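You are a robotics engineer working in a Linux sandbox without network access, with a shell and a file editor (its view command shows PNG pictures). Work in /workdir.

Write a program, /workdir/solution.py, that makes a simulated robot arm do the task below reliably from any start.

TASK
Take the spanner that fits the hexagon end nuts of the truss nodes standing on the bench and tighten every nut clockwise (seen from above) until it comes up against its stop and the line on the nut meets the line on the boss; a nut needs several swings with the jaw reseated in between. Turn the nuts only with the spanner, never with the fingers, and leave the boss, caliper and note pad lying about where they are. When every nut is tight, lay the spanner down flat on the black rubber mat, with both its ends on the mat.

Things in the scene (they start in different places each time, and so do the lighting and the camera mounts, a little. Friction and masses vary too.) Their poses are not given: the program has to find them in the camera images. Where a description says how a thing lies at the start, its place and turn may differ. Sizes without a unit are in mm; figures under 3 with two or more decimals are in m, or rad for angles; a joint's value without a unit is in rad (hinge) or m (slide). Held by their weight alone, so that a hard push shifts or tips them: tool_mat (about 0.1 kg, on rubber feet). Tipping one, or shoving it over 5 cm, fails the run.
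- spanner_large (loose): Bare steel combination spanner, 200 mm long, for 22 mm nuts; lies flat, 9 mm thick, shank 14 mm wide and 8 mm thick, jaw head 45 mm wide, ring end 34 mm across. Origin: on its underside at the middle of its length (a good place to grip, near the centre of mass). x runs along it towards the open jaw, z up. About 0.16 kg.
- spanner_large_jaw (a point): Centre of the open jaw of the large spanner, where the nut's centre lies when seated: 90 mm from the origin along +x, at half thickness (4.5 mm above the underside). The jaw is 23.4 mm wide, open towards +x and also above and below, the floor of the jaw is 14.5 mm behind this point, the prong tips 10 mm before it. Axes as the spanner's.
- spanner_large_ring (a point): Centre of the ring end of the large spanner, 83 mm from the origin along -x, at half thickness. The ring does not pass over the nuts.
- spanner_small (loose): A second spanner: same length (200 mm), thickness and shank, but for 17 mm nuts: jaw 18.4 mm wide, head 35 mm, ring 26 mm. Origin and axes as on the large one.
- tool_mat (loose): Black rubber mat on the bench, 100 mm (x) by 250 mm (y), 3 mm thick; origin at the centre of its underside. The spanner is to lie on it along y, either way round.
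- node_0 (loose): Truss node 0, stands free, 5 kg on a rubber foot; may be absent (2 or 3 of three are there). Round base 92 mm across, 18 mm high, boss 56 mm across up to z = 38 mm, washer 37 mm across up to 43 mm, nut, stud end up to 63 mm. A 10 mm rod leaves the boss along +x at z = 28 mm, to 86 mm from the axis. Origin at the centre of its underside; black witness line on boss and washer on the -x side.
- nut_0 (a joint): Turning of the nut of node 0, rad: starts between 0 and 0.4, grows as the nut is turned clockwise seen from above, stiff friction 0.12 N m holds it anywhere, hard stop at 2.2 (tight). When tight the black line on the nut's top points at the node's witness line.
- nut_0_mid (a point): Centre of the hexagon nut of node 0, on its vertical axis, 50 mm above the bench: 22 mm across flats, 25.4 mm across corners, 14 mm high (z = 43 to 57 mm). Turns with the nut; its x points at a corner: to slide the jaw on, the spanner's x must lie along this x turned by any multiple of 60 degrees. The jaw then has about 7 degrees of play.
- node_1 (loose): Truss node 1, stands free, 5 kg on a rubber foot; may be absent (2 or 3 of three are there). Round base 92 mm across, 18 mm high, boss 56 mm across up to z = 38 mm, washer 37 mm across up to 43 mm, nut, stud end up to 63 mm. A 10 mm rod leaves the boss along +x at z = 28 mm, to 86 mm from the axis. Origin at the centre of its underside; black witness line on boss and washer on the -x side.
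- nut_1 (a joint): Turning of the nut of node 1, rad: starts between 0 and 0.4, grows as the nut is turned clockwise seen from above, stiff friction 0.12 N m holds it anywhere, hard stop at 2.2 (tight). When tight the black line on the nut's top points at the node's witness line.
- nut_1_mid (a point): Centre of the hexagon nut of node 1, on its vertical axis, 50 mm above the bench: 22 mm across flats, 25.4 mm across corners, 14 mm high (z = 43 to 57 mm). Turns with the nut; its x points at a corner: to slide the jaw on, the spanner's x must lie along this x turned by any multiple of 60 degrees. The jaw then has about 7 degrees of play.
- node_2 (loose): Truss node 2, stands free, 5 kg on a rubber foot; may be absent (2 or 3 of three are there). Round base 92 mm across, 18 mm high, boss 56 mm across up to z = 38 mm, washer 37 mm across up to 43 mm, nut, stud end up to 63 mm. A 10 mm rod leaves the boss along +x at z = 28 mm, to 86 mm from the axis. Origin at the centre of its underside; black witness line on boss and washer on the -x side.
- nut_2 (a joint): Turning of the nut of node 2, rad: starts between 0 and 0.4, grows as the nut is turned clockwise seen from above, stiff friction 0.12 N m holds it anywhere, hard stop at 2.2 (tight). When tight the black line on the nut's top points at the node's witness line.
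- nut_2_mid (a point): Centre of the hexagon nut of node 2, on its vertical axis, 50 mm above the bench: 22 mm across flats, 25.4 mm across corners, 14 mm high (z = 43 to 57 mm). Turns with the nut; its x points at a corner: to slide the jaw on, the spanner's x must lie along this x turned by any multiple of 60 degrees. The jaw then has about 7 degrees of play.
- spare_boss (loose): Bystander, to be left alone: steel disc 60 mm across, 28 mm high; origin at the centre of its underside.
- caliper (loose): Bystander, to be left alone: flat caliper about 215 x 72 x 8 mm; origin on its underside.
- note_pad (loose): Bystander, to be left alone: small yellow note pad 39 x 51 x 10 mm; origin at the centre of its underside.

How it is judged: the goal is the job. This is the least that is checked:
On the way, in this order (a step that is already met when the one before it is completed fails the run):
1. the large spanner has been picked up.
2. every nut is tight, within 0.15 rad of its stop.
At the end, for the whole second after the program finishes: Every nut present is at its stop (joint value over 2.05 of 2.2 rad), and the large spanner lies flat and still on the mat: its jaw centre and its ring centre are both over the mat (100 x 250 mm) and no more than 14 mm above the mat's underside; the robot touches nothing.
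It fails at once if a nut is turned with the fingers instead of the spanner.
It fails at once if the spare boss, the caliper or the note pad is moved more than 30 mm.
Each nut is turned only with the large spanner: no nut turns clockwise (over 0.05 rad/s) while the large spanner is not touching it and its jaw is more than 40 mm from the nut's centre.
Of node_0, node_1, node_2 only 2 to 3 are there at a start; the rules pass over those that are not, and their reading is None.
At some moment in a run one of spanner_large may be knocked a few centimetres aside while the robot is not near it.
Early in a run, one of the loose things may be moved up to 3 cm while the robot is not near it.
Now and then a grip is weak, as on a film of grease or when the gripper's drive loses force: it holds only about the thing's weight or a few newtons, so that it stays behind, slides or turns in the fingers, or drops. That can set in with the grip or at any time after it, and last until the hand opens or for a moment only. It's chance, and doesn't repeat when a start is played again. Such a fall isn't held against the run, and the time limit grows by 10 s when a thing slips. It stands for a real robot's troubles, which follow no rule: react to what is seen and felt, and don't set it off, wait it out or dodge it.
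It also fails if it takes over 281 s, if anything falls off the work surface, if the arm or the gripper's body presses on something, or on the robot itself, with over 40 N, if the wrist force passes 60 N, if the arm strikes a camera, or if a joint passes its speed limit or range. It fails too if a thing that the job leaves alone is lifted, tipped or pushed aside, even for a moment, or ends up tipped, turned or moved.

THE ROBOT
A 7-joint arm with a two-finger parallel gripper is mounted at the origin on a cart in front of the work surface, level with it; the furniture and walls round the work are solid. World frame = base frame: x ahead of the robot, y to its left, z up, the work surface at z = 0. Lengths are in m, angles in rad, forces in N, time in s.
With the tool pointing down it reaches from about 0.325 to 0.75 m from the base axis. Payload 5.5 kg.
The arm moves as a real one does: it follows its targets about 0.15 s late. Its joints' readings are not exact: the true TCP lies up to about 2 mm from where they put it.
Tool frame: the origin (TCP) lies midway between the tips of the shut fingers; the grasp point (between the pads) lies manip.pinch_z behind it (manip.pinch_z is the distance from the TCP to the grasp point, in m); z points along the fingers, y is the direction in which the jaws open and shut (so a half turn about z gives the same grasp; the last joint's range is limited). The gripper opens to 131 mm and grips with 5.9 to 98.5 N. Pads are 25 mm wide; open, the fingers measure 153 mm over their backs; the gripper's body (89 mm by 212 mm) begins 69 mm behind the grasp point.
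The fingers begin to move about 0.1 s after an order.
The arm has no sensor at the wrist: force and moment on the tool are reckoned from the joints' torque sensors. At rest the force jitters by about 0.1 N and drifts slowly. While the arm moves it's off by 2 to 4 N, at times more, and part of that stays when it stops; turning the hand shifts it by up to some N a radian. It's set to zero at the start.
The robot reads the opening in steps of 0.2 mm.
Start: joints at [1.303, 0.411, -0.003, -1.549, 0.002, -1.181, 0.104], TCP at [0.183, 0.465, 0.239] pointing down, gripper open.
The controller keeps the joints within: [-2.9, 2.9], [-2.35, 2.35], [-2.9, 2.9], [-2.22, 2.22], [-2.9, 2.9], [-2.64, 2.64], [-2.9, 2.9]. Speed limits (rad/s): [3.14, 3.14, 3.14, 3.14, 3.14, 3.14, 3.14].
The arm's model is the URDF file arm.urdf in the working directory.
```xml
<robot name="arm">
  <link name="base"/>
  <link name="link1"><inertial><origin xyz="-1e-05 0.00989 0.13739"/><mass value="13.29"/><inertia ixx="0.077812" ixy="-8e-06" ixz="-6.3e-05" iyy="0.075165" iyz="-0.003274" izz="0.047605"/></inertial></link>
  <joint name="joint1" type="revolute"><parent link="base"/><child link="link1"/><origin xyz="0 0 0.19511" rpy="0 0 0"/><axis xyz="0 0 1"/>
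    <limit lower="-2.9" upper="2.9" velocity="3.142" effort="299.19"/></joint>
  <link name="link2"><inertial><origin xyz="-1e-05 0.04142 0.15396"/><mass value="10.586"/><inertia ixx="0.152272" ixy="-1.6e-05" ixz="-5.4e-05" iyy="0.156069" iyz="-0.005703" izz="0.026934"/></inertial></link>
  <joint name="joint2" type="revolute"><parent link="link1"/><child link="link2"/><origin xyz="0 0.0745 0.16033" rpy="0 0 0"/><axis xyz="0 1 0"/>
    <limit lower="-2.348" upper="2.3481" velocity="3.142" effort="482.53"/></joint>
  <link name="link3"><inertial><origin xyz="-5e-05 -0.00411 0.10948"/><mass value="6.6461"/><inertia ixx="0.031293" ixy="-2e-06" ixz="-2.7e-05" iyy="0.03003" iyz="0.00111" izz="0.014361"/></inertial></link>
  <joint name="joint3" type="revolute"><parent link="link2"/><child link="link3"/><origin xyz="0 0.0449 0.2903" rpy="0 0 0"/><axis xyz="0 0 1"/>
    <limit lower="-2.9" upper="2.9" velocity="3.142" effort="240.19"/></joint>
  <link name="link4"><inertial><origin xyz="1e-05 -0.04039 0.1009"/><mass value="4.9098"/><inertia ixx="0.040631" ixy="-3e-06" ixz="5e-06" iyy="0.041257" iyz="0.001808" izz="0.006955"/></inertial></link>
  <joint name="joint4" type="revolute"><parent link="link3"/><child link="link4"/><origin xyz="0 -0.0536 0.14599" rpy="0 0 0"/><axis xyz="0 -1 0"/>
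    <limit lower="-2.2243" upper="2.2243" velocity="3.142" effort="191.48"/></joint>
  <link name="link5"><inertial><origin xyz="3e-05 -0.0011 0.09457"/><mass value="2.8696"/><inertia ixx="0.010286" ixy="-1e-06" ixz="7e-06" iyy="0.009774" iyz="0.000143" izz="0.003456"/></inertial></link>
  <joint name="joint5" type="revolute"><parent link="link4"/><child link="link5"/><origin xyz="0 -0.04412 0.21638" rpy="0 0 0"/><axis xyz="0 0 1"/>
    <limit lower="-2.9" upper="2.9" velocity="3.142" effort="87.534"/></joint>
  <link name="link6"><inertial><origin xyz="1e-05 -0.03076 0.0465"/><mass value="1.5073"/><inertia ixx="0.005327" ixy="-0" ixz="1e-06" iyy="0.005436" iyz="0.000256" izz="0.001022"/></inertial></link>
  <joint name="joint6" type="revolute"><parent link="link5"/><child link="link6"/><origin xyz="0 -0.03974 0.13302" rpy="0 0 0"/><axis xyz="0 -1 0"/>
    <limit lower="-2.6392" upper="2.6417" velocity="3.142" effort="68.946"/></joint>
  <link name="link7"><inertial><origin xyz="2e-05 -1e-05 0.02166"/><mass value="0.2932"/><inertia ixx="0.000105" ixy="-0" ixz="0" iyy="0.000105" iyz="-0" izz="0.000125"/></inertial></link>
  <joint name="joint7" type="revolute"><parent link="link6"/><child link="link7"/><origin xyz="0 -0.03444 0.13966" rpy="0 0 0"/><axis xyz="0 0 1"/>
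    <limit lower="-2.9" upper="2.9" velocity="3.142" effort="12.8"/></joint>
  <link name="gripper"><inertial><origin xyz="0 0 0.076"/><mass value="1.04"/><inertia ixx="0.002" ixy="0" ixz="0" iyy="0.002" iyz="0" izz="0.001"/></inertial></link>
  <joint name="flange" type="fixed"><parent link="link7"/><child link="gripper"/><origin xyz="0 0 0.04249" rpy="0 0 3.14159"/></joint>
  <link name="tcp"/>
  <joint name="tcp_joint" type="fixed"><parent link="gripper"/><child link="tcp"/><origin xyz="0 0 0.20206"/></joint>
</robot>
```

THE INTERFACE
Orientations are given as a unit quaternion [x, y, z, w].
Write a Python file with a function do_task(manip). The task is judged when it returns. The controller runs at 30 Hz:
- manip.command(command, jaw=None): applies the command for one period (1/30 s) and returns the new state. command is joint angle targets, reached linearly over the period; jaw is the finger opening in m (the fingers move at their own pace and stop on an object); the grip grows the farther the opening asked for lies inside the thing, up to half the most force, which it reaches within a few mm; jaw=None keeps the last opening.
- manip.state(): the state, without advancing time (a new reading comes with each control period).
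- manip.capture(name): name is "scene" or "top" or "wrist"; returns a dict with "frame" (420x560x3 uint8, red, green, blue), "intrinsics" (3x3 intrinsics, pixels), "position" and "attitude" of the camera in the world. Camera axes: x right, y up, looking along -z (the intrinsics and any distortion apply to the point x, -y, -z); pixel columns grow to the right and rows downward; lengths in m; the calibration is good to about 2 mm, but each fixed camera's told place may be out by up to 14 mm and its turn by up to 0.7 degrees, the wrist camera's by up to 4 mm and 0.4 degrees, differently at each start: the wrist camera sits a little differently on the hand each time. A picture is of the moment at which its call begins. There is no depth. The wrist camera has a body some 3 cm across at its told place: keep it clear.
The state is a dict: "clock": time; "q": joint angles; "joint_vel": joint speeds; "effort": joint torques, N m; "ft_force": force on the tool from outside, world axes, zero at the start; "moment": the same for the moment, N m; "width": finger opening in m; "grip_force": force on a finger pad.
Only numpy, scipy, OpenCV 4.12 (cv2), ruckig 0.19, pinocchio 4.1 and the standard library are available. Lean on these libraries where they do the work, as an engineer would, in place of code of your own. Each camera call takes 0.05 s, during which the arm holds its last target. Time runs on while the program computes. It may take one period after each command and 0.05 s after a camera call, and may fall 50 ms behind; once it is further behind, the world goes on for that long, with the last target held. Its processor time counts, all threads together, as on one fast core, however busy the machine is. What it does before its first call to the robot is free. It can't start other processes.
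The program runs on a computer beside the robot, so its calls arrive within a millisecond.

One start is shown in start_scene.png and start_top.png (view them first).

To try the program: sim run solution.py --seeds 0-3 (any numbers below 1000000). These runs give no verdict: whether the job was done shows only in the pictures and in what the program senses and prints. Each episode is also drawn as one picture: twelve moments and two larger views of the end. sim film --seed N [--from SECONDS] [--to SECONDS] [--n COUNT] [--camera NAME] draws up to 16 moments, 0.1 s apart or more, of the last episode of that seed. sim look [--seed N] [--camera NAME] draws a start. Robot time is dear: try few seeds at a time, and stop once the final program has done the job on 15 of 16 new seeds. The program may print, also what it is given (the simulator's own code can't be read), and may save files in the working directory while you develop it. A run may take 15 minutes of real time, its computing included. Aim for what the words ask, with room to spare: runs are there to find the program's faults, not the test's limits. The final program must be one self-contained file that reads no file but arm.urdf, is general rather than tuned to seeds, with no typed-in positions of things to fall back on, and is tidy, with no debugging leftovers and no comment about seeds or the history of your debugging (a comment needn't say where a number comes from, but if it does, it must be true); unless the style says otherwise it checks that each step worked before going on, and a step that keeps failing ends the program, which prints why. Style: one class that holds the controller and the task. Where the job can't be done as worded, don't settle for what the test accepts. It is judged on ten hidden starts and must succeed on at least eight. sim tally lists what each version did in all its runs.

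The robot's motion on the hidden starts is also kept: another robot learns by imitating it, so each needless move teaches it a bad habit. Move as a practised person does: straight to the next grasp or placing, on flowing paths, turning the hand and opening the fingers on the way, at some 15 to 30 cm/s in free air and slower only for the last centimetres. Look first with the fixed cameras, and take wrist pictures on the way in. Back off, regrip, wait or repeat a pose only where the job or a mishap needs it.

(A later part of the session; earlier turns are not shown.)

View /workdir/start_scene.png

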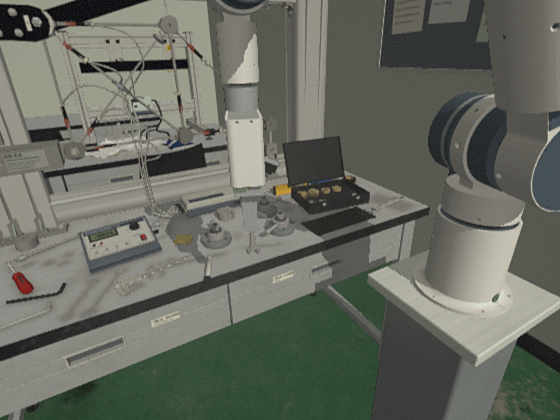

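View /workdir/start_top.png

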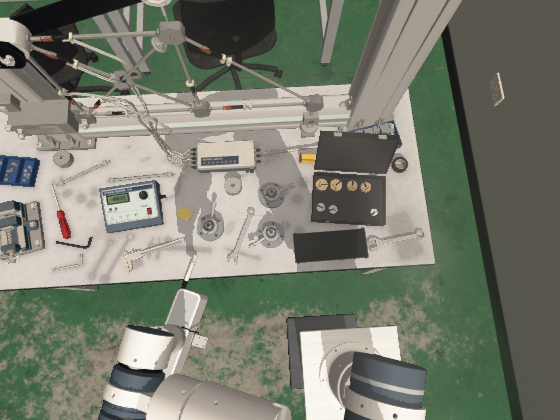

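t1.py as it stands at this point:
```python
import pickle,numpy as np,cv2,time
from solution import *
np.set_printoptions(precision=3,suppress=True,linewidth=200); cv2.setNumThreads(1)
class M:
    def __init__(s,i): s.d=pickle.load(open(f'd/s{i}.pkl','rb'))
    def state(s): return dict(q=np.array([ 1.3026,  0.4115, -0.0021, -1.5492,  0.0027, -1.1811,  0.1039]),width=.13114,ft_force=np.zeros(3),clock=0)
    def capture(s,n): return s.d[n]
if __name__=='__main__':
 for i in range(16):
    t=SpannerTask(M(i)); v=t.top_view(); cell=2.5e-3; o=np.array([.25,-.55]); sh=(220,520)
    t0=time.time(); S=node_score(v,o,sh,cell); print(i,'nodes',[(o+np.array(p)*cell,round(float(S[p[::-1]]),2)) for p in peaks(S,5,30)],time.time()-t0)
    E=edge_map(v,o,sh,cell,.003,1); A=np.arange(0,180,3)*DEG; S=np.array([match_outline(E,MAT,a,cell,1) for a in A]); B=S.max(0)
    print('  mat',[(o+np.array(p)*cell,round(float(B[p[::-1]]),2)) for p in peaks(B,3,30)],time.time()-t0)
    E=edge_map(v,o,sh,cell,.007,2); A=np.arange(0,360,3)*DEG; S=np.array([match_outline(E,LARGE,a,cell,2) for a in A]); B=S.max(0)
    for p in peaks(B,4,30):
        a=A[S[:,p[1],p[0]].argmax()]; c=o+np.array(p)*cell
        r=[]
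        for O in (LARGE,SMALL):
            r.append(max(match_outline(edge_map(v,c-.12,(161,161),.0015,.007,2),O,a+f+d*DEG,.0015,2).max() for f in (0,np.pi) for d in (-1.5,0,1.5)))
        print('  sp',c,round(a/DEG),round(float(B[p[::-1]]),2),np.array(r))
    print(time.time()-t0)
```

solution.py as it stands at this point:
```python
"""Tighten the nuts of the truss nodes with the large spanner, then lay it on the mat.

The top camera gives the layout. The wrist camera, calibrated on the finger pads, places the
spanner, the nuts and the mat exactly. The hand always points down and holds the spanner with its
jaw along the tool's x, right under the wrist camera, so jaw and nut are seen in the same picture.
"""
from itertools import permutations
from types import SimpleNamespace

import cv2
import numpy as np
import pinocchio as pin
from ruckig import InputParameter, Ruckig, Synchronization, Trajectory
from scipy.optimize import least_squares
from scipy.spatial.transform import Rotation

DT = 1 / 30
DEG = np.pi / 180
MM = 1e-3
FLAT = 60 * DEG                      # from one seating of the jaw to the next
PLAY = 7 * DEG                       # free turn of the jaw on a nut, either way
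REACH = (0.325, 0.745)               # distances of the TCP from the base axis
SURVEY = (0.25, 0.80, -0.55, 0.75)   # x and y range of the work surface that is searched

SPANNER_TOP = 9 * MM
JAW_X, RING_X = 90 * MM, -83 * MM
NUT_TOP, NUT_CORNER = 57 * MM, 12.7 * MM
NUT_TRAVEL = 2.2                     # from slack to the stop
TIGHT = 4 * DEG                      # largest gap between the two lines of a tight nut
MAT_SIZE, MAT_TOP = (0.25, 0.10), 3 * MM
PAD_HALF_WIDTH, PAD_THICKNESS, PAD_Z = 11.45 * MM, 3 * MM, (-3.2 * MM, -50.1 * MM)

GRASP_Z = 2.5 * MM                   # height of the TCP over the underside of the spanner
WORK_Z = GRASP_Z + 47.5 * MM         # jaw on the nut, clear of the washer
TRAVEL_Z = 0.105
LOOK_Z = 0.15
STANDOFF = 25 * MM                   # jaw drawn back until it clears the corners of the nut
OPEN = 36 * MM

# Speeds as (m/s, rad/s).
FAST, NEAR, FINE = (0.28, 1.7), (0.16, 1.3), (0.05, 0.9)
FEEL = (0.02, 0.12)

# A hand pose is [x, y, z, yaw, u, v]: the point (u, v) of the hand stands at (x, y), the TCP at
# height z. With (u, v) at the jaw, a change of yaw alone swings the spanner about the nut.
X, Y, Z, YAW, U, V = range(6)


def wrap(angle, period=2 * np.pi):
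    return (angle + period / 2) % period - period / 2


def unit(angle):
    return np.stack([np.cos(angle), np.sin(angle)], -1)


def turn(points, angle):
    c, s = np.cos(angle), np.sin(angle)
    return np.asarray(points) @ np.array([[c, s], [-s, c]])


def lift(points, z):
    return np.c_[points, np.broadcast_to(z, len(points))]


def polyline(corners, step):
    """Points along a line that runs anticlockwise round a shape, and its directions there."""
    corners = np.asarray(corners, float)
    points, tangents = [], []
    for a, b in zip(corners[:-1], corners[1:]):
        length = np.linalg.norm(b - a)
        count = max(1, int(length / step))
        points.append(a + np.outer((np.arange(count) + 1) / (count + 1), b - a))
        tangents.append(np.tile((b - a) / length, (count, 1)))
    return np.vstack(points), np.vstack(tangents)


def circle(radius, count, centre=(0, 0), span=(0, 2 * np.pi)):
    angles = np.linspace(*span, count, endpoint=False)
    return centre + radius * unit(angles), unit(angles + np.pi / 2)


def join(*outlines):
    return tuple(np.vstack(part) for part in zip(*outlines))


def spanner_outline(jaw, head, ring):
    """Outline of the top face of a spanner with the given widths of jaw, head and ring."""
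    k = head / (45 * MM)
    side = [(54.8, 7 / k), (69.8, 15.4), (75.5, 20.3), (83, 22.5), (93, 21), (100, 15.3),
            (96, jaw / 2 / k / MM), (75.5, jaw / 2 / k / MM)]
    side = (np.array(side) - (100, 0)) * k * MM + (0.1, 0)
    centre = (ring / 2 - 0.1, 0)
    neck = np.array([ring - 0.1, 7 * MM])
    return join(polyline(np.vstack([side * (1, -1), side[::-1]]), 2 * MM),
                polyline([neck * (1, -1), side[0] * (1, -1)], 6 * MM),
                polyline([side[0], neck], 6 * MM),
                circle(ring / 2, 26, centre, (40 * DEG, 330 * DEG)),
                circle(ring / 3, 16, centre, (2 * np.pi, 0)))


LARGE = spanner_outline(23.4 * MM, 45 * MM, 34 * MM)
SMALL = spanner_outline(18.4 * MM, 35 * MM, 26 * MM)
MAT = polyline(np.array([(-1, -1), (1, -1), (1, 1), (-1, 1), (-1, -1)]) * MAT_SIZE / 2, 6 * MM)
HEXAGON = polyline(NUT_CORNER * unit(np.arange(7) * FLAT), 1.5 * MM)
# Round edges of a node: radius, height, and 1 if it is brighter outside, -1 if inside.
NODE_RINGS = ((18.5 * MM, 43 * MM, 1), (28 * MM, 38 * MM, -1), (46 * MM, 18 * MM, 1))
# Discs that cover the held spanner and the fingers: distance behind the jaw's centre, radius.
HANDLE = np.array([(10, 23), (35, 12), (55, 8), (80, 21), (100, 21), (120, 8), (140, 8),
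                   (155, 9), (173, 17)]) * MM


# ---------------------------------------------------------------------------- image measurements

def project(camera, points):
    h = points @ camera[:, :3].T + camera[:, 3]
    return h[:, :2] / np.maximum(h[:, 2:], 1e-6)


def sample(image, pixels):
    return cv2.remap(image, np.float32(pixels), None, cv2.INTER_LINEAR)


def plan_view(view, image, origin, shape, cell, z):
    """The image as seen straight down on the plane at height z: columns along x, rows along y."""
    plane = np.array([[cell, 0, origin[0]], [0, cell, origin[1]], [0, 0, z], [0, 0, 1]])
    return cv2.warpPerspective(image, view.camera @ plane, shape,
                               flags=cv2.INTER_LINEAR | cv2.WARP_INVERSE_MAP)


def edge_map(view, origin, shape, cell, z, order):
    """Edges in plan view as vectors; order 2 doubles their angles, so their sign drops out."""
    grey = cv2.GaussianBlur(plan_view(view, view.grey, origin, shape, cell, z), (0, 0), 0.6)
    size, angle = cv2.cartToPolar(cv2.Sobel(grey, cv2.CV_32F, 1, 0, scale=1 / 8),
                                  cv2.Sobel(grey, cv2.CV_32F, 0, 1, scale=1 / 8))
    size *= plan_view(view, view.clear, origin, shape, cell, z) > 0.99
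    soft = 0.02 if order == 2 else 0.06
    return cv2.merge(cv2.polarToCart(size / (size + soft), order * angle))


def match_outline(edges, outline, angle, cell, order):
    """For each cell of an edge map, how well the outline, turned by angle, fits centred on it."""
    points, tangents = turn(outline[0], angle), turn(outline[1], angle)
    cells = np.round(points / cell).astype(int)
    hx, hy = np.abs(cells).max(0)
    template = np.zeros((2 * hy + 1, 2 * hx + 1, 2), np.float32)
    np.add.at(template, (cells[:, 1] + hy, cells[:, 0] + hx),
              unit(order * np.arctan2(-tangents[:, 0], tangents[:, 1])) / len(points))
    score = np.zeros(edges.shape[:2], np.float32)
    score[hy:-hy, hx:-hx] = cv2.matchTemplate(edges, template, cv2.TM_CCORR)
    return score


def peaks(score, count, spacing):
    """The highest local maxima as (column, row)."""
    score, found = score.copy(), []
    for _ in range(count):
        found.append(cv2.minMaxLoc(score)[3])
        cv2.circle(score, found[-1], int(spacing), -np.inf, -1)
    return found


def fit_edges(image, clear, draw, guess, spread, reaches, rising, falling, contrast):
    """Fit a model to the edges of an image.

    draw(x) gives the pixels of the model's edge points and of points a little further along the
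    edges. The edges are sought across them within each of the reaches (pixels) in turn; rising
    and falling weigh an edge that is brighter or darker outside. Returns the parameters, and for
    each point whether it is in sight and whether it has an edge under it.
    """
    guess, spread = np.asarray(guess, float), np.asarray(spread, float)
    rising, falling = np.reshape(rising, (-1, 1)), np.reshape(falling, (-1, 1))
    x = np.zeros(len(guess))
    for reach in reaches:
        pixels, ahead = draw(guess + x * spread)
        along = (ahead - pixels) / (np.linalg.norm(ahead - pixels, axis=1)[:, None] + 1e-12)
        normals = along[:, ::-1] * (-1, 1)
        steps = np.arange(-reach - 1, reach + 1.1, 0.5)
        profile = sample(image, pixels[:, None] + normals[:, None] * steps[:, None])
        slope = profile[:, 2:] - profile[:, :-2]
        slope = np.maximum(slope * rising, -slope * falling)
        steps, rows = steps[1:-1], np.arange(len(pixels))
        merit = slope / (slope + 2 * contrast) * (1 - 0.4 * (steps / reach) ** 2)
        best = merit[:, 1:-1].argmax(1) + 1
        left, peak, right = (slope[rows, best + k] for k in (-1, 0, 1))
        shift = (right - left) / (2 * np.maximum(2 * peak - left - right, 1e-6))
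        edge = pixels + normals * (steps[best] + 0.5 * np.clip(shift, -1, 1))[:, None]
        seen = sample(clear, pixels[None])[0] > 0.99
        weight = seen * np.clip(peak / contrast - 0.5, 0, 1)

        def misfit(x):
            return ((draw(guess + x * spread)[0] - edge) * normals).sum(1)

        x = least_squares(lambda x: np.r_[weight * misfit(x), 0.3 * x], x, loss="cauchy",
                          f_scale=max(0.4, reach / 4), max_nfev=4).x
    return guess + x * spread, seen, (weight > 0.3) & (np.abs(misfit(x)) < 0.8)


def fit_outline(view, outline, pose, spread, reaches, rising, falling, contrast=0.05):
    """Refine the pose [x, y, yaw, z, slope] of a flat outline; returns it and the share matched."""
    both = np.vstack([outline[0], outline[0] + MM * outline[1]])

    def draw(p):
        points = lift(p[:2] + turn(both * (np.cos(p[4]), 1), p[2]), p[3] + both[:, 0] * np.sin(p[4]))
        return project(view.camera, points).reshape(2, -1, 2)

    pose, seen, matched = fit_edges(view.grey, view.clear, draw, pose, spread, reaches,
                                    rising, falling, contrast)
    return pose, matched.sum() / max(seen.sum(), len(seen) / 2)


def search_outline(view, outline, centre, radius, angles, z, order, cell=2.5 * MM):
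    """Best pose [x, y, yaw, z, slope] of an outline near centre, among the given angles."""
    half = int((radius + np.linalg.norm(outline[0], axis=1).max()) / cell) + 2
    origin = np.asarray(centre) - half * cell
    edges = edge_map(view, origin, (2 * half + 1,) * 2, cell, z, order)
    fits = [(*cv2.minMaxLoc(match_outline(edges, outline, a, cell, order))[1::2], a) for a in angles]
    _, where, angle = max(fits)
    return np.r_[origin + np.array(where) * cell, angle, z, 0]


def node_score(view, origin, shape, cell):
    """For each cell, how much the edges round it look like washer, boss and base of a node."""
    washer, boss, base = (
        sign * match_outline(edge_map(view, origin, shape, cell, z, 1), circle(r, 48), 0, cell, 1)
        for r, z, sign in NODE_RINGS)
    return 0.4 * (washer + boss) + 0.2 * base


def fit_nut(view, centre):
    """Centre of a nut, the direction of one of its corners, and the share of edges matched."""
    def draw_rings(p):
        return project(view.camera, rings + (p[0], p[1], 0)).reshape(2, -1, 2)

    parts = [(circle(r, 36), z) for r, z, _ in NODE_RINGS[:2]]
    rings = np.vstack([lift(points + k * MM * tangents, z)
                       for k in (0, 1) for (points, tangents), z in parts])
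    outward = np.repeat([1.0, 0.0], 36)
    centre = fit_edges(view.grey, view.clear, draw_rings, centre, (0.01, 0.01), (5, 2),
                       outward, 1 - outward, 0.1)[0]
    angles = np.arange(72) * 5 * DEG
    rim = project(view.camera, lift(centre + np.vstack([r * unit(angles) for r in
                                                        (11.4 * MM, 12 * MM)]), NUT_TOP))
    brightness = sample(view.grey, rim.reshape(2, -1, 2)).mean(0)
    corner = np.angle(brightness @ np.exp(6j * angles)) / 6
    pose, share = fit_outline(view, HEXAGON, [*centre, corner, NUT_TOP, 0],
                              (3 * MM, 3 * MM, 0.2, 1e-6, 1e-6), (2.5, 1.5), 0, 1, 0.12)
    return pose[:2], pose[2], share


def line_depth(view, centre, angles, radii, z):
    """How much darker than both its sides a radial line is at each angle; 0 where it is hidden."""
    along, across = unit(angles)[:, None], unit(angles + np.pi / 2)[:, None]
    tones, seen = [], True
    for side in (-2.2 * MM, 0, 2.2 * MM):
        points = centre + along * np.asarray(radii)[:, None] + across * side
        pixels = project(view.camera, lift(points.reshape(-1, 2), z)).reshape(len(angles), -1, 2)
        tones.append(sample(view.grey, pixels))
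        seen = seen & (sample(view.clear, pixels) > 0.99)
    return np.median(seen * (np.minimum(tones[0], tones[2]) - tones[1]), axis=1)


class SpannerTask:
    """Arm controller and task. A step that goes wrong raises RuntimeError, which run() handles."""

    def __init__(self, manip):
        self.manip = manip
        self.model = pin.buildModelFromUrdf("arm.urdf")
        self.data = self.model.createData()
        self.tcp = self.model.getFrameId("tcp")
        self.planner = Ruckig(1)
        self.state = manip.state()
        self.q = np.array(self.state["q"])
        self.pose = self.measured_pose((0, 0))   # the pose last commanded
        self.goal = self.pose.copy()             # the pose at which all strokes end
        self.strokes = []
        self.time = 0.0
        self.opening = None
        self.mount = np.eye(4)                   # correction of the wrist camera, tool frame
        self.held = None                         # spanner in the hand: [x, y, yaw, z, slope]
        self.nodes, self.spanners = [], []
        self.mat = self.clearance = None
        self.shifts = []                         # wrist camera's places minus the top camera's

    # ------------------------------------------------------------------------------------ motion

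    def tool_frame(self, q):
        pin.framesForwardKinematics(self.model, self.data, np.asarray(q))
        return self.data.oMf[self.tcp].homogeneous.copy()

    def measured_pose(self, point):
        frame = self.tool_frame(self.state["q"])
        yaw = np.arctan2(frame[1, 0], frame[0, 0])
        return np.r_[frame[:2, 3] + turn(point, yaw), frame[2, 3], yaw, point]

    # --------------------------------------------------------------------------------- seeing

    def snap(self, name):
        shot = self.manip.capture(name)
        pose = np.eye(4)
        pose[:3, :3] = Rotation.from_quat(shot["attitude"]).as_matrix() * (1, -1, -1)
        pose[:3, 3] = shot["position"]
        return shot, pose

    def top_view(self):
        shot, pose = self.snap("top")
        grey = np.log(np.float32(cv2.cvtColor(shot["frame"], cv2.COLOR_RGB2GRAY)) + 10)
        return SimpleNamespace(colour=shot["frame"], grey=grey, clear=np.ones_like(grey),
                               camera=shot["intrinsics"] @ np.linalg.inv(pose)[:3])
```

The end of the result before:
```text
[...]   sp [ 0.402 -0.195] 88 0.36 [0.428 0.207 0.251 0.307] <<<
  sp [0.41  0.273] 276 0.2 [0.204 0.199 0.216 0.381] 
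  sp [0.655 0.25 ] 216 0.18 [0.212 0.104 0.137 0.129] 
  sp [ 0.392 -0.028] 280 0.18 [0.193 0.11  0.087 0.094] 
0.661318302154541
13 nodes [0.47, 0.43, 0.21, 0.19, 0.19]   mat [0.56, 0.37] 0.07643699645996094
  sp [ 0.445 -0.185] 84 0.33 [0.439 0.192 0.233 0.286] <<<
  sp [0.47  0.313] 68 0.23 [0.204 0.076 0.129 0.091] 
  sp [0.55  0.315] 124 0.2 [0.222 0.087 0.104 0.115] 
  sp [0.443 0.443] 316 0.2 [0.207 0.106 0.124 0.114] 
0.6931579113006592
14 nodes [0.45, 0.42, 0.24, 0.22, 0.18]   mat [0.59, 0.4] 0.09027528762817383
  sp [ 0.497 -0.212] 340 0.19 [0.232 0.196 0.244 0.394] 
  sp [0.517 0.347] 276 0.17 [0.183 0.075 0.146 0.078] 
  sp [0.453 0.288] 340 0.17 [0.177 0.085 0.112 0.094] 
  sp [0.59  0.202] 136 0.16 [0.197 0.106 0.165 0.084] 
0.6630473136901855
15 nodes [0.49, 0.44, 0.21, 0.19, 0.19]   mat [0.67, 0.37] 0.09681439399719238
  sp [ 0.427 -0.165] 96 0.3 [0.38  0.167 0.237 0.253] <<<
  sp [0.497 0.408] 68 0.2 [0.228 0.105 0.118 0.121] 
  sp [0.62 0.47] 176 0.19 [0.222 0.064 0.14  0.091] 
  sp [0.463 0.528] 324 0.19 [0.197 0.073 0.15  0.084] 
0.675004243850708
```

```bash
cd /workdir; cat > solution.py <<'E'
"""Tighten the nuts of the truss nodes with the large spanner, then lay it on the mat.

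The top camera gives the layout. The wrist camera, calibrated on the finger pads, places the
spanner, the nuts and the mat exactly. The hand always points down and holds the spanner with its
jaw along the tool's x, right under the wrist camera, so jaw and nut are seen in the same picture.
"""
from collections import deque
from itertools import permutations
from types import SimpleNamespace

import cv2
import numpy as np
import pinocchio as pin
from ruckig import InputParameter, Ruckig, Trajectory
from scipy.optimize import least_squares
from scipy.spatial.transform import Rotation

DT = 1 / 30
DEG = np.pi / 180
MM = 1e-3
REACH = (0.37, 0.745)                # distances of the TCP from the base axis, low over the bench
SURVEY = np.array([(0.25, -0.55), (0.80, 0.70)])   # corners of the area that is searched

SPANNER_TOP, SHANK, JAW_X = 9 * MM, 14 * MM, 90 * MM
NUT_TOP, NUT_CORNER = 57 * MM, 12.7 * MM
FLAT = 60 * DEG                      # from one seating of the jaw to the next
PLAY = 7 * DEG                       # free turn of the jaw on a nut, either way
NUT_TRAVEL = (1.8, 2.2)              # least and most turn from a nut's start to its stop
MAT_SIZE, MAT_TOP = (0.25, 0.10), 3 * MM
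PAD_HALF_WIDTH, PAD_THICKNESS, PAD_HEIGHTS = 11.45 * MM, 3 * MM, (3.2 * MM, 50.1 * MM)

GRASP_Z = 2.5 * MM                   # height of the TCP over the underside of the spanner
WORK_Z = GRASP_Z + 47.5 * MM         # jaw on the nut, clear of the washer
CLEAR_Z = 0.07                       # above this the spanner passes over the nodes
TRAVEL_Z = 0.11
LOOK_Z = 0.15
STANDOFF = 25 * MM                   # jaw drawn back until it clears the corners of the nut
OPEN = 36 * MM
LONGEST_SWING = 75 * DEG
TIGHT = 3 * DEG                      # largest gap between the two lines of a tight nut
BUMP_FORCE, STOP_FORCE = 18.0, 4.0
ATTEMPTS = 5

# Speeds as (m/s, rad/s).
FAST, NEAR, FINE, FEEL = (0.28, 1.7), (0.16, 1.3), (0.05, 0.9), (0.02, 0.14)

# A hand pose is [x, y, z, yaw, u, v]: the point (u, v) of the hand stands at (x, y), the TCP at
# height z. With (u, v) at the jaw, a change of yaw alone swings the spanner about the nut.
# The hand's own axes are: along the tool's x, to the left of it, and up.
Z, YAW, U = 2, 3, 4


# -------------------------------------------------------------------------------------- geometry

def wrap(angle, period=2 * np.pi):
    return (angle + period / 2) % period - period / 2


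def unit(angle):
    return np.stack([np.cos(angle), np.sin(angle)], -1)


def bearing(vector):
    return np.arctan2(vector[1], vector[0])


def turn(points, angle):
    c, s = np.cos(angle), np.sin(angle)
    return np.asarray(points) @ np.array([[c, s], [-s, c]])


def raised(points, z):
    return np.column_stack([points, np.broadcast_to(z, len(points))])


def tcp_of(pose):
    return np.r_[pose[:2] - turn(pose[U:], pose[YAW]), pose[Z]]


def polyline(corners, step):
    """Points along a line that runs anticlockwise round a shape, and its directions there."""
    corners = np.asarray(corners, float)
    points, tangents = [], []
    for a, b in zip(corners[:-1], corners[1:]):
        length = np.linalg.norm(b - a)
        count = max(1, int(length / step))
        points.append(a + np.outer((np.arange(count) + 1) / (count + 1), b - a))
        tangents.append(np.tile((b - a) / length, (count, 1)))
    return np.vstack(points), np.vstack(tangents)


def arc(radius, count, centre=(0, 0), span=(0, 2 * np.pi)):
    angles = np.linspace(*span, count, endpoint=False)
    return centre + radius * unit(angles), unit(angles + np.pi / 2) * np.sign(span[1] - span[0])


def join(*outlines):
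    return tuple(np.vstack(part) for part in zip(*outlines))


def spanner_outline(jaw, head, ring):
    """Outline of the top face of a spanner with the given widths of jaw, head and ring."""
    scale, inner = head / 45, 45 * jaw / head / 2
    side = np.array([(-45.2, SHANK / 2 / scale), (-30.2, 15.4), (-24.5, 20.3), (-17, 22.5),
                     (-7, 21), (0, 15.3), (-4, inner), (-24.5, inner)]) * scale + (0.1, 0)
    centre, neck = (ring / 2 - 0.1, 0), np.array([ring - 0.1, SHANK / 2])
    return join(polyline(np.vstack([side * (1, -1), side[::-1]]), 2 * MM),
                polyline([neck * (1, -1), side[0] * (1, -1)], 5 * MM),
                polyline([side[0], neck], 5 * MM),
                arc(ring / 2, 26, centre, (40 * DEG, 330 * DEG)),
                arc(ring / 3, 16, centre, (2 * np.pi, 0)))


def pattern(outline, bands):
    """Weighted points for matching: bands lists (distance outside the outline, brightness)."""
    points, tangents = outline
    outward = tangents[:, ::-1] * (1, -1)
    return (np.vstack([points + outward * distance for distance, _ in bands]),
            np.repeat([tone for _, tone in bands], len(points)) / len(points))


LARGE = spanner_outline(23.4 * MM, 45 * MM, 34 * MM)
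SMALL = spanner_outline(18.4 * MM, 35 * MM, 26 * MM)
BAR = join(*(polyline(np.array([(-0.06, -SHANK / 2), (0.06, -SHANK / 2)]) * s, 2 * MM)
             for s in (1, -1)))
STEEL = ((-2.5 * MM, 0.35), (1.5 * MM, -0.5), (6 * MM, 0.15))   # bright face with a dark rim
LARGE_PATTERN, SMALL_PATTERN, BAR_PATTERN = (pattern(o, STEEL) for o in (LARGE, SMALL, BAR))
MAT_CORNERS = np.array([(-1, -1), (1, -1), (1, 1), (-1, 1), (-1, -1)]) * MAT_SIZE / 2
MAT = polyline(MAT_CORNERS, 5 * MM)
MAT_PATTERN = pattern(MAT, ((-6 * MM, -0.5), (6 * MM, 0.5)))
HEXAGON = polyline(NUT_CORNER * unit(np.arange(7) * FLAT), 1.5 * MM)
# Washer, boss and base of a node: radius, height, and how much brighter it is outside than inside.
NODE_RINGS = ((18.5 * MM, 43 * MM, 0.4), (28 * MM, 38 * MM, -0.4), (46 * MM, 18 * MM, 0.2))
# Discs that cover the held spanner and the fingers: distance behind the jaw's centre, radius.
HANDLE = np.array([(10, 23), (35, 12), (55, 8), (80, 21), (100, 21), (120, 8), (140, 8),
                   (155, 9), (173, 17)]) * MM


# ---------------------------------------------------------------------------- image measurements
# A view has: colour, grey (log brightness), camera (3x4 projection), clear (1 where not hidden).

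def project(camera, points):
    h = points @ camera[:, :3].T + camera[:, 3]
    return h[:, :2] / np.maximum(h[:, 2:], 1e-6)


def sample(image, pixels):
    return cv2.remap(image, np.float32(pixels), None, cv2.INTER_LINEAR)


def grid_about(centre, radius, cell):
    half = int(radius / cell)
    return SimpleNamespace(origin=np.asarray(centre) - half * cell, cell=cell,
                           shape=(2 * half + 1,) * 2)


def survey_grid(cell):
    return SimpleNamespace(origin=SURVEY[0], cell=cell,
                           shape=tuple(int(n) for n in (SURVEY[1] - SURVEY[0]) / cell))


def plan_view(view, image, grid, z):
    """The image as seen straight down on the plane at height z: columns along x, rows along y."""
    plane = np.array([[grid.cell, 0, grid.origin[0]], [0, grid.cell, grid.origin[1]],
                      [0, 0, z], [0, 0, 1]])
    return cv2.warpPerspective(image, view.camera @ plane, grid.shape,
                               flags=cv2.INTER_LINEAR | cv2.WARP_INVERSE_MAP)


def relief(view, grid, z, contrast, width=4 * MM):
    """Plan view of how much brighter each spot is than its surroundings, between -1 and 1."""
    grey = plan_view(view, view.grey, grid, z)
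    detail = grey - cv2.GaussianBlur(grey, (0, 0), width / grid.cell)
    return np.tanh(detail / contrast) * (plan_view(view, view.clear, grid, z) > 0.99)


def match(image, weighted_points, angle, cell):
    """For each cell of a relief, how well a pattern fits when centred on it and turned by angle."""
    points, weights = weighted_points
    cells = np.round(turn(points, angle) / cell).astype(int)
    hx, hy = np.abs(cells).max(0)
    kernel = np.zeros((2 * hy + 1, 2 * hx + 1), np.float32)
    np.add.at(kernel, (cells[:, 1] + hy, cells[:, 0] + hx), weights)
    return cv2.filter2D(image, -1, kernel, borderType=cv2.BORDER_CONSTANT)


def peaks(score, grid, count, spacing):
    """The highest local maxima as (value, place, index)."""
    score, found = score.copy(), []
    for _ in range(count):
        _, value, _, cell = cv2.minMaxLoc(score)
        found.append((value, grid.origin + np.array(cell) * grid.cell, cell[::-1]))
        cv2.circle(score, cell, int(spacing / grid.cell), -1, -1)
    return found


def search(image, grid, weighted_points, angles, count=1):
    """The best fits of a pattern in a relief as (score, place, angle)."""
    scores = np.array([match(image, weighted_points, a, grid.cell) for a in angles])
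    return [(value, place, angles[scores[:, row, column].argmax()])
            for value, place, (row, column) in peaks(scores.max(0), grid, count, 0.05)]


def search_nodes(view, grid, count):
    score = sum(match(relief(view, grid, z, 0.15),
                      pattern(arc(r, 48), ((-2.5 * MM, -tone / 2), (2.5 * MM, tone / 2))),
                      0, grid.cell) for r, z, tone in NODE_RINGS)
    return [(value, place) for value, place, _ in peaks(score, grid, count, 0.08)]


def fit_edges(image, clear, draw, guess, spread, reaches, rising, falling, contrast):
    """Fit a model to the edges of an image; returns its parameters and the share of it matched.

    draw(x) gives the pixels of the model's edge points and of points a little further along the
    edges; spread is how far each parameter may be from its guess. The edges are sought within
    each of the reaches (pixels) in turn; rising and falling weigh an edge that is brighter or
    darker outside.
    """
    guess, spread = np.asarray(guess, float), np.asarray(spread, float)
    free = np.diag(spread)[spread > 0]
    rising, falling = np.reshape(rising, (-1, 1)), np.reshape(falling, (-1, 1))
    x = np.zeros(len(free))
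    for reach in reaches:
        pixels, ahead = draw(guess + x @ free)
        along = (ahead - pixels) / (np.linalg.norm(ahead - pixels, axis=1)[:, None] + 1e-12)
        normals = along[:, ::-1] * (-1, 1)
        steps = np.arange(-reach - 1, reach + 1.1, 0.5)
        profile = sample(image, pixels[:, None] + normals[:, None] * steps[:, None])
        slope = profile[:, 2:] - profile[:, :-2]
        slope = np.maximum(slope * rising, -slope * falling)
        steps, rows = steps[1:-1], np.arange(len(pixels))
        merit = slope / (slope + 4 * contrast) * (1 - 0.3 * (steps / reach) ** 2)
        best = merit[:, 1:-1].argmax(1) + 1
        left, peak, right = (slope[rows, best + k] for k in (-1, 0, 1))
        shift = (right - left) / (2 * np.maximum(2 * peak - left - right, 1e-6))
        edges = pixels + normals * (steps[best] + 0.5 * np.clip(shift, -1, 1))[:, None]
        seen = sample(clear, pixels[None])[0] > 0.99
        weight = seen * np.clip(peak / contrast - 0.5, 0, 1)

        def misfit(x):
            return ((draw(guess + x @ free)[0] - edges) * normals).sum(1)

        x = least_squares(lambda x: np.r_[weight * misfit(x), 0.3 * x], x, loss="soft_l1",
                          f_scale=max(0.3, reach / 6), max_nfev=4).x
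    matched = (weight > 0.3) & (np.abs(misfit(x)) < 0.8)
    return guess + x @ free, matched.sum() / max(seen.sum(), len(seen) / 2)


def fit_outline(view, outline, pose, spread, reaches, rising, falling, contrast):
    """Refine the pose [x, y, yaw, z, slope] of a flat outline."""
    both = np.vstack([outline[0], outline[0] + MM * outline[1]])

    def draw(p):
        plan = p[:2] + turn(both * (np.cos(p[4]), 1), p[2])
        return project(view.camera, raised(plan, p[3] + both[:, 0] * np.sin(p[4]))).reshape(2, -1, 2)

    return fit_edges(view.grey, view.clear, draw, pose, spread, reaches, rising, falling, contrast)


def fit_spanner(view, pose, spread, reaches):
    return fit_outline(view, LARGE, pose, spread, reaches, 0.4, 1, 0.03)


def fit_nut(view, centre):
    """Centre of a nut, the direction of the line on it, and the share of its edges matched."""
    rings = np.vstack([raised(arc(r, 36)[0] + k * MM * arc(r, 36)[1], z)
                       for k in (0, 1) for r, z, _ in NODE_RINGS[:2]])
    washer = np.repeat([1.0, 0.0], 36)
    centre, _ = fit_edges(view.grey, view.clear,
                          lambda p: project(view.camera, rings + (*p, 0)).reshape(2, -1, 2),
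                          centre, (0.01, 0.01), (5, 2), washer, 1 - washer, 0.1)
    angles = np.arange(72) * 5 * DEG
    rim = raised(centre + 11.7 * MM * unit(angles), NUT_TOP)
    corner = np.angle(sample(view.grey, project(view.camera, rim)[None])[0] @ np.exp(6j * angles)) / 6
    pose, share = fit_outline(view, HEXAGON, [*centre, corner, NUT_TOP, 0],
                              (3 * MM, 3 * MM, 0.2, 0, 0), (2.5, 1.5), 0, 1, 0.12)
    corners = pose[2] + np.arange(6) * FLAT
    depth = line_depth(view, pose[:2], corners, np.array([9, 10, 11]) * MM, NUT_TOP)
    return pose[:2], corners[depth.argmax()], share * (depth.max() > 0.15)


def line_depth(view, centre, angles, radii, z):
    """How much darker than both its sides a radial line is at each angle; 0 where it is hidden."""
    along, across = unit(angles)[:, None], unit(angles + np.pi / 2)[:, None]
    tones, seen = [], True
    for side in (-2 * MM, 0, 2 * MM):
        points = (centre + along * radii[:, None] + across * side).reshape(-1, 2)
        pixels = project(view.camera, raised(points, z)).reshape(len(angles), -1, 2)
        tones.append(sample(view.grey, pixels))
        seen = seen & (sample(view.clear, pixels) > 0.99)
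    return np.median(seen * (np.minimum(tones[0], tones[2]) - tones[1]), axis=1)


class SpannerTask:
    """Arm controller and task. A step that goes wrong raises RuntimeError, which run() handles."""

    def __init__(self, manip):
        self.manip = manip
        self.model = pin.buildModelFromUrdf("arm.urdf")
        self.data = self.model.createData()
        self.tcp = self.model.getFrameId("tcp")
        self.planner = Ruckig(1)
        self.state = manip.state()
        self.q = np.array(self.state["q"])
        self.pose = self.measured_pose((0, 0))   # the pose last commanded
        self.goal = self.pose.copy()             # the pose at which all strokes end
        self.strokes = []                        # (change of pose, time profile, start time)
        self.time = 0.0
        self.forces = deque([np.zeros(3)], 20)
        self.opening = None
        self.mount = np.eye(4)                   # correction of the wrist camera, in the hand
        self.held = None                         # spanner in the hand: [x, y, yaw, z, slope]
        self.spanner = None                      # spanner on the bench: (place, yaw)
        self.mat = None                          # (place, yaw)
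        self.nodes = []
        self.clutter = None                      # distance to dark furniture, on a survey grid
        self.offsets = {}                        # a thing's true place minus the top camera's

    # ------------------------------------------------------------------------------------ motion

    def hand_frame(self, q):
        pin.framesForwardKinematics(self.model, self.data, np.asarray(q))
        return self.data.oMf[self.tcp].homogeneous * (1, -1, -1, 1)

    def measured_pose(self, point):
        frame = self.hand_frame(self.state["q"])
        yaw = self.state["q"][0] - self.state["q"][6]
        yaw += wrap(bearing(frame[:2, 0]) - yaw)
        return np.r_[frame[:2, 3] + turn(point, yaw), frame[2, 3], yaw, point]

    def solve_joints(self, pose):
        """Joint angles for a pose. The elbow swings out only when the last joint nears its end."""
        place, q = tcp_of(pose), self.q.copy()
        attitude = pin.rpy.rpyToMatrix(0, 0, pose[YAW])
        twist = bearing(place) - pose[YAW]
        q[2] = ELBOW * np.sign(twist) * max(0, abs(twist) - 2.2) ** 2
        others = [0, 1, 3, 4, 5, 6]
        for _ in range(3):
            frame = self.hand_frame(q)
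            error = np.r_[place - frame[:3, 3], pin.log3(attitude @ frame[:3, :3].T)]
            jacobian = pin.computeFrameJacobian(self.model, self.data, q, self.tcp,
                                                pin.LOCAL_WORLD_ALIGNED)[:, others]
            q[others] += np.linalg.solve(jacobian.T @ jacobian + 1e-5 * np.eye(6), jacobian.T @ error)
        q = np.clip(q, self.model.lowerPositionLimit + 0.02, self.model.upperPositionLimit - 0.02)
        return np.clip(q, self.q - 2.7 * DT, self.q + 2.7 * DT)

    def stroke(self, speed, xy=None, z=None, yaw=None, point=None):
        """Start a smooth move to a new goal. Strokes that overlap add up to one flowing path."""
        goal = self.goal.copy()
        for index, value in ((slice(0, 2), xy), (Z, z), (YAW, yaw), (slice(U, None), point)):
            if value is not None:
                goal[index] = value
        change = goal - self.goal
        path = [tcp_of(self.goal + s * change) for s in np.linspace(0, 1, 6)]
        length = 5 * np.linalg.norm(np.diff(path, axis=0), axis=1).max() + 1e-4
        angle = abs(change[YAW]) + 1e-3
        limits = InputParameter(1)
        limits.target_position = [1.0]
        limits.max_velocity = [min(speed[0] / length, speed[1] / angle)]
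        limits.max_acceleration = [min(0.7 / length, 4.0 / angle)]
        limits.max_jerk = [min(3.5 / length, 20.0 / angle)]
        profile = Trajectory(1)
        self.planner.calculate(limits, profile)
        self.strokes.append((change, profile, self.time))
        self.goal = goal

    def time_left(self):
        return max((start + profile.duration - self.time for _, profile, start in self.strokes),
                   default=0.0)

    def tick(self):
        """One control period: follow the strokes, and watch for bumps and for a lost grip."""
        self.time += DT
        self.strokes = [s for s in self.strokes if s[2] + s[1].duration > self.time]
        self.pose = self.goal - sum(change * (1 - profile.at_time(self.time - start)[0][0])
                                    for change, profile, start in self.strokes)
        self.q = self.solve_joints(self.pose)
        self.state = self.manip.command(self.q, self.opening)
        self.forces.append(np.array(self.state["ft_force"]))
        force = self.forces[-1]
        if np.linalg.norm(force) > BUMP_FORCE and np.linalg.norm(force - self.forces[0]) > 10:
            self.halt()
            raise RuntimeError("the hand bumped into something")
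        if self.held is not None and self.state["width"] < SHANK / 2:
            self.held = None
            raise RuntimeError("the spanner slipped out of the fingers")

    def follow(self, until=lambda: False, lead=0.0):
        """Go on until the strokes have only the lead time left; True if until() ended it sooner."""
        while self.time_left() > lead:
            self.tick()
            if until():
                return True
        return False

    def dwell(self, seconds):
        for _ in range(round(seconds / DT)):
            self.tick()

    def halt(self):
        """Drop all strokes and stay where the arm is."""
        self.strokes = []
        self.goal = self.pose = self.measured_pose(self.pose[U:])
        self.forces = deque([self.forces[-1]], self.forces.maxlen)

    def rise(self, z):
        """Start upwards, and return as soon as it is safe to move sideways."""
        if self.goal[Z] < z:
            self.stroke(FAST, z=z)
        self.follow(until=lambda: self.pose[Z] > CLEAR_Z - 0.015)

    def travel(self, xy, z, yaw, point):
        """Start towards a pose, with the TCP on a straight line."""
        self.rise(min(z, TRAVEL_Z))
        self.pivot_at((0, 0))
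        place = xy - turn(point, yaw)
        radial = bearing(place)
        self.stroke(FAST, xy=place, z=z, yaw=radial + wrap(yaw - radial))

    def pivot_at(self, point):
        """Describe the same goal by another point of the hand; strokes under way stay as they are."""
        self.goal = np.r_[tcp_of(self.goal)[:2] + turn(point, self.goal[YAW]), self.goal[Z:U], point]

    def near_yaw(self, yaw, period=2 * np.pi):
        return self.goal[YAW] + wrap(yaw - self.goal[YAW], period)
E
cat > t3.py <<'E'
import solution as S
from t1 import *
for e in (0,.6,-.6,1.,-1.):
  S.ELBOW=e
  for xy in ((.42,-.2),(.52,-.24),(.5,.3),(.38,.3)):
    out=[]
    for sg in (1,-1):
        t=SpannerTask(M(0)); g=np.r_[xy,.003,bearing(xy)+sg*np.pi,0,0]
        for s in np.linspace(0,1,200): t.q=t.solve_joints(t.pose+(g-t.pose)*s)
        out.append((t.q,round(wrap(bearing(t.hand_frame(t.q)[:2,0])-g[3]),3)))
    print(e,xy,out)
E
python t3.py
```

```text
0 (0.42, -0.2) [(array([-0.331,  0.707, -0.   , -1.897, -0.   , -0.538, -2.88 ]), np.float64(-0.148)), (array([-0.331,  0.707,  0.   , -1.897,  0.   , -0.538,  2.88 ]), np.float64(0.375))]
0 (0.52, -0.24) [(array([-0.341,  0.858, -0.   , -1.525, -0.   , -0.758, -2.88 ]), np.float64(-0.17)), (array([-0.341,  0.858,  0.   , -1.525, -0.   , -0.758,  2.88 ]), np.float64(0.353))]
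0 (0.5, 0.3) [(array([ 0.631,  0.874, -0.   , -1.486, -0.   , -0.781, -2.88 ]), np.float64(-0.171)), (array([ 0.631,  0.874,  0.   , -1.486,  0.   , -0.781,  2.88 ]), np.float64(0.352))]
0 (0.38, 0.3) [(array([ 0.777,  0.731, -0.   , -1.836, -0.   , -0.575, -2.88 ]), np.float64(-0.153)), (array([ 0.777,  0.731,  0.   , -1.836,  0.   , -0.575,  2.88 ]), np.float64(0.37))]
0.6 (0.42, -0.2) [(array([-0.024,  0.957, -0.532, -1.642,  0.67 , -0.732, -2.88 ]), np.float64(-0.7)), (array([-0.752,  0.593,  0.532, -2.169, -0.601, -0.526,  2.88 ]), np.float64(0.943))]
0.6 (0.52, -0.24) [(array([-0.088,  1.095, -0.532, -1.287,  0.603, -0.918, -2.88 ]), np.float64(-0.576)), (array([-0.71 ,  0.746,  0.532, -1.789, -0.528, -0.752,  2.88 ]), np.float64(0.794))]
0.6 (0.5, 0.3) [(array([ 0.877,  1.11 , -0.532, -1.249,  0.599, -0.938, -2.88 ]), np.float64(-0.565)), (array([ 0.267,  0.762,  0.532, -1.75 , -0.524, -0.775,  2.88 ]), np.float64(0.782))]
0.6 (0.38, 0.3) [(array([ 1.077,  0.98 , -0.532, -1.584,  0.655, -0.763, -2.88 ]), np.float64(-0.677)), (array([ 0.365,  0.618,  0.532, -2.105, -0.581, -0.565,  2.88 ]), np.float64(0.911))]
-0.6 (0.42, -0.2) [(array([-0.752,  0.593,  0.532, -2.169, -0.601, -0.526, -2.46 ]), np.float64(-0.0)), (array([-0.024,  0.957, -0.532, -1.642,  0.67 , -0.732,  2.704]), np.float64(0.0))]
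-0.6 (0.52, -0.24) [(array([-0.71 ,  0.746,  0.532, -1.789, -0.528, -0.752, -2.609]), np.float64(-0.0)), (array([-0.088,  1.095, -0.532, -1.287,  0.603, -0.918,  2.827]), np.float64(0.0))]
-0.6 (0.5, 0.3) [(array([ 0.267,  0.762,  0.532, -1.75 , -0.524, -0.775, -2.621]), np.float64(-0.0)), (array([ 0.877,  1.11 , -0.532, -1.249,  0.599, -0.938,  2.838]), np.float64(-0.0))]
-0.6 (0.38, 0.3) [(array([ 0.365,  0.618,  0.532, -2.105, -0.581, -0.565, -2.492]), np.float64(0.0)), (array([ 1.077,  0.98 , -0.532, -1.584,  0.655, -0.763,  2.726]), np.float64(0.0))]
1.0 (0.42, -0.2) [(array([ 0.09 ,  1.191, -0.887, -1.536,  1.073, -0.96 , -2.88 ]), np.float64(-0.966)), (array([-1.032,  0.601,  0.887, -2.204, -0.862, -0.615,  2.88 ]), np.float64(1.185))]
1.0 (0.52, -0.24) [(array([-0.006,  1.293, -0.887, -1.185,  0.996, -1.093, -2.88 ]), np.float64(-0.777)), (array([-0.969,  0.761,  0.887, -1.931, -0.796, -0.845,  2.88 ]), np.float64(1.047))]
1.0 (0.5, 0.3) [(array([ 0.955,  1.304, -0.887, -1.148,  0.99 , -1.107, -2.88 ]), np.float64(-0.758)), (array([ 0.011,  0.778,  0.887, -1.893, -0.794, -0.868,  2.88 ]), np.float64(1.031))]
1.0 (0.38, 0.3) [(array([ 1.186,  1.208, -0.887, -1.477,  1.057, -0.982, -2.88 ]), np.float64(-0.932)), (array([ 0.088,  0.627,  0.887, -2.204, -0.842, -0.656,  2.88 ]), np.float64(1.174))]
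-1.0 (0.42, -0.2) [(array([-1.032,  0.601,  0.887, -2.204, -0.862, -0.615, -2.178]), np.float64(-0.043)), (array([ 0.09 ,  1.191, -0.887, -1.536,  1.073, -0.96 ,  2.438]), np.float64(0.0))]
-1.0 (0.52, -0.24) [(array([-0.969,  0.761,  0.887, -1.931, -0.796, -0.845, -2.357]), np.float64(-0.0)), (array([-0.006,  1.293, -0.887, -1.185,  0.996, -1.093,  2.626]), np.float64(0.0))]
-1.0 (0.5, 0.3) [(array([ 0.011,  0.778,  0.887, -1.893, -0.794, -0.868, -2.372]), np.float64(-0.0)), (array([ 0.955,  1.304, -0.887, -1.148,  0.99 , -1.107,  2.645]), np.float64(0.0))]
-1.0 (0.38, 0.3) [(array([ 0.088,  0.627,  0.887, -2.204, -0.842, -0.656, -2.214]), np.float64(-0.016)), (array([ 1.186,  1.208, -0.887, -1.477,  1.057, -0.982,  2.471]), np.float64(0.0))]
```

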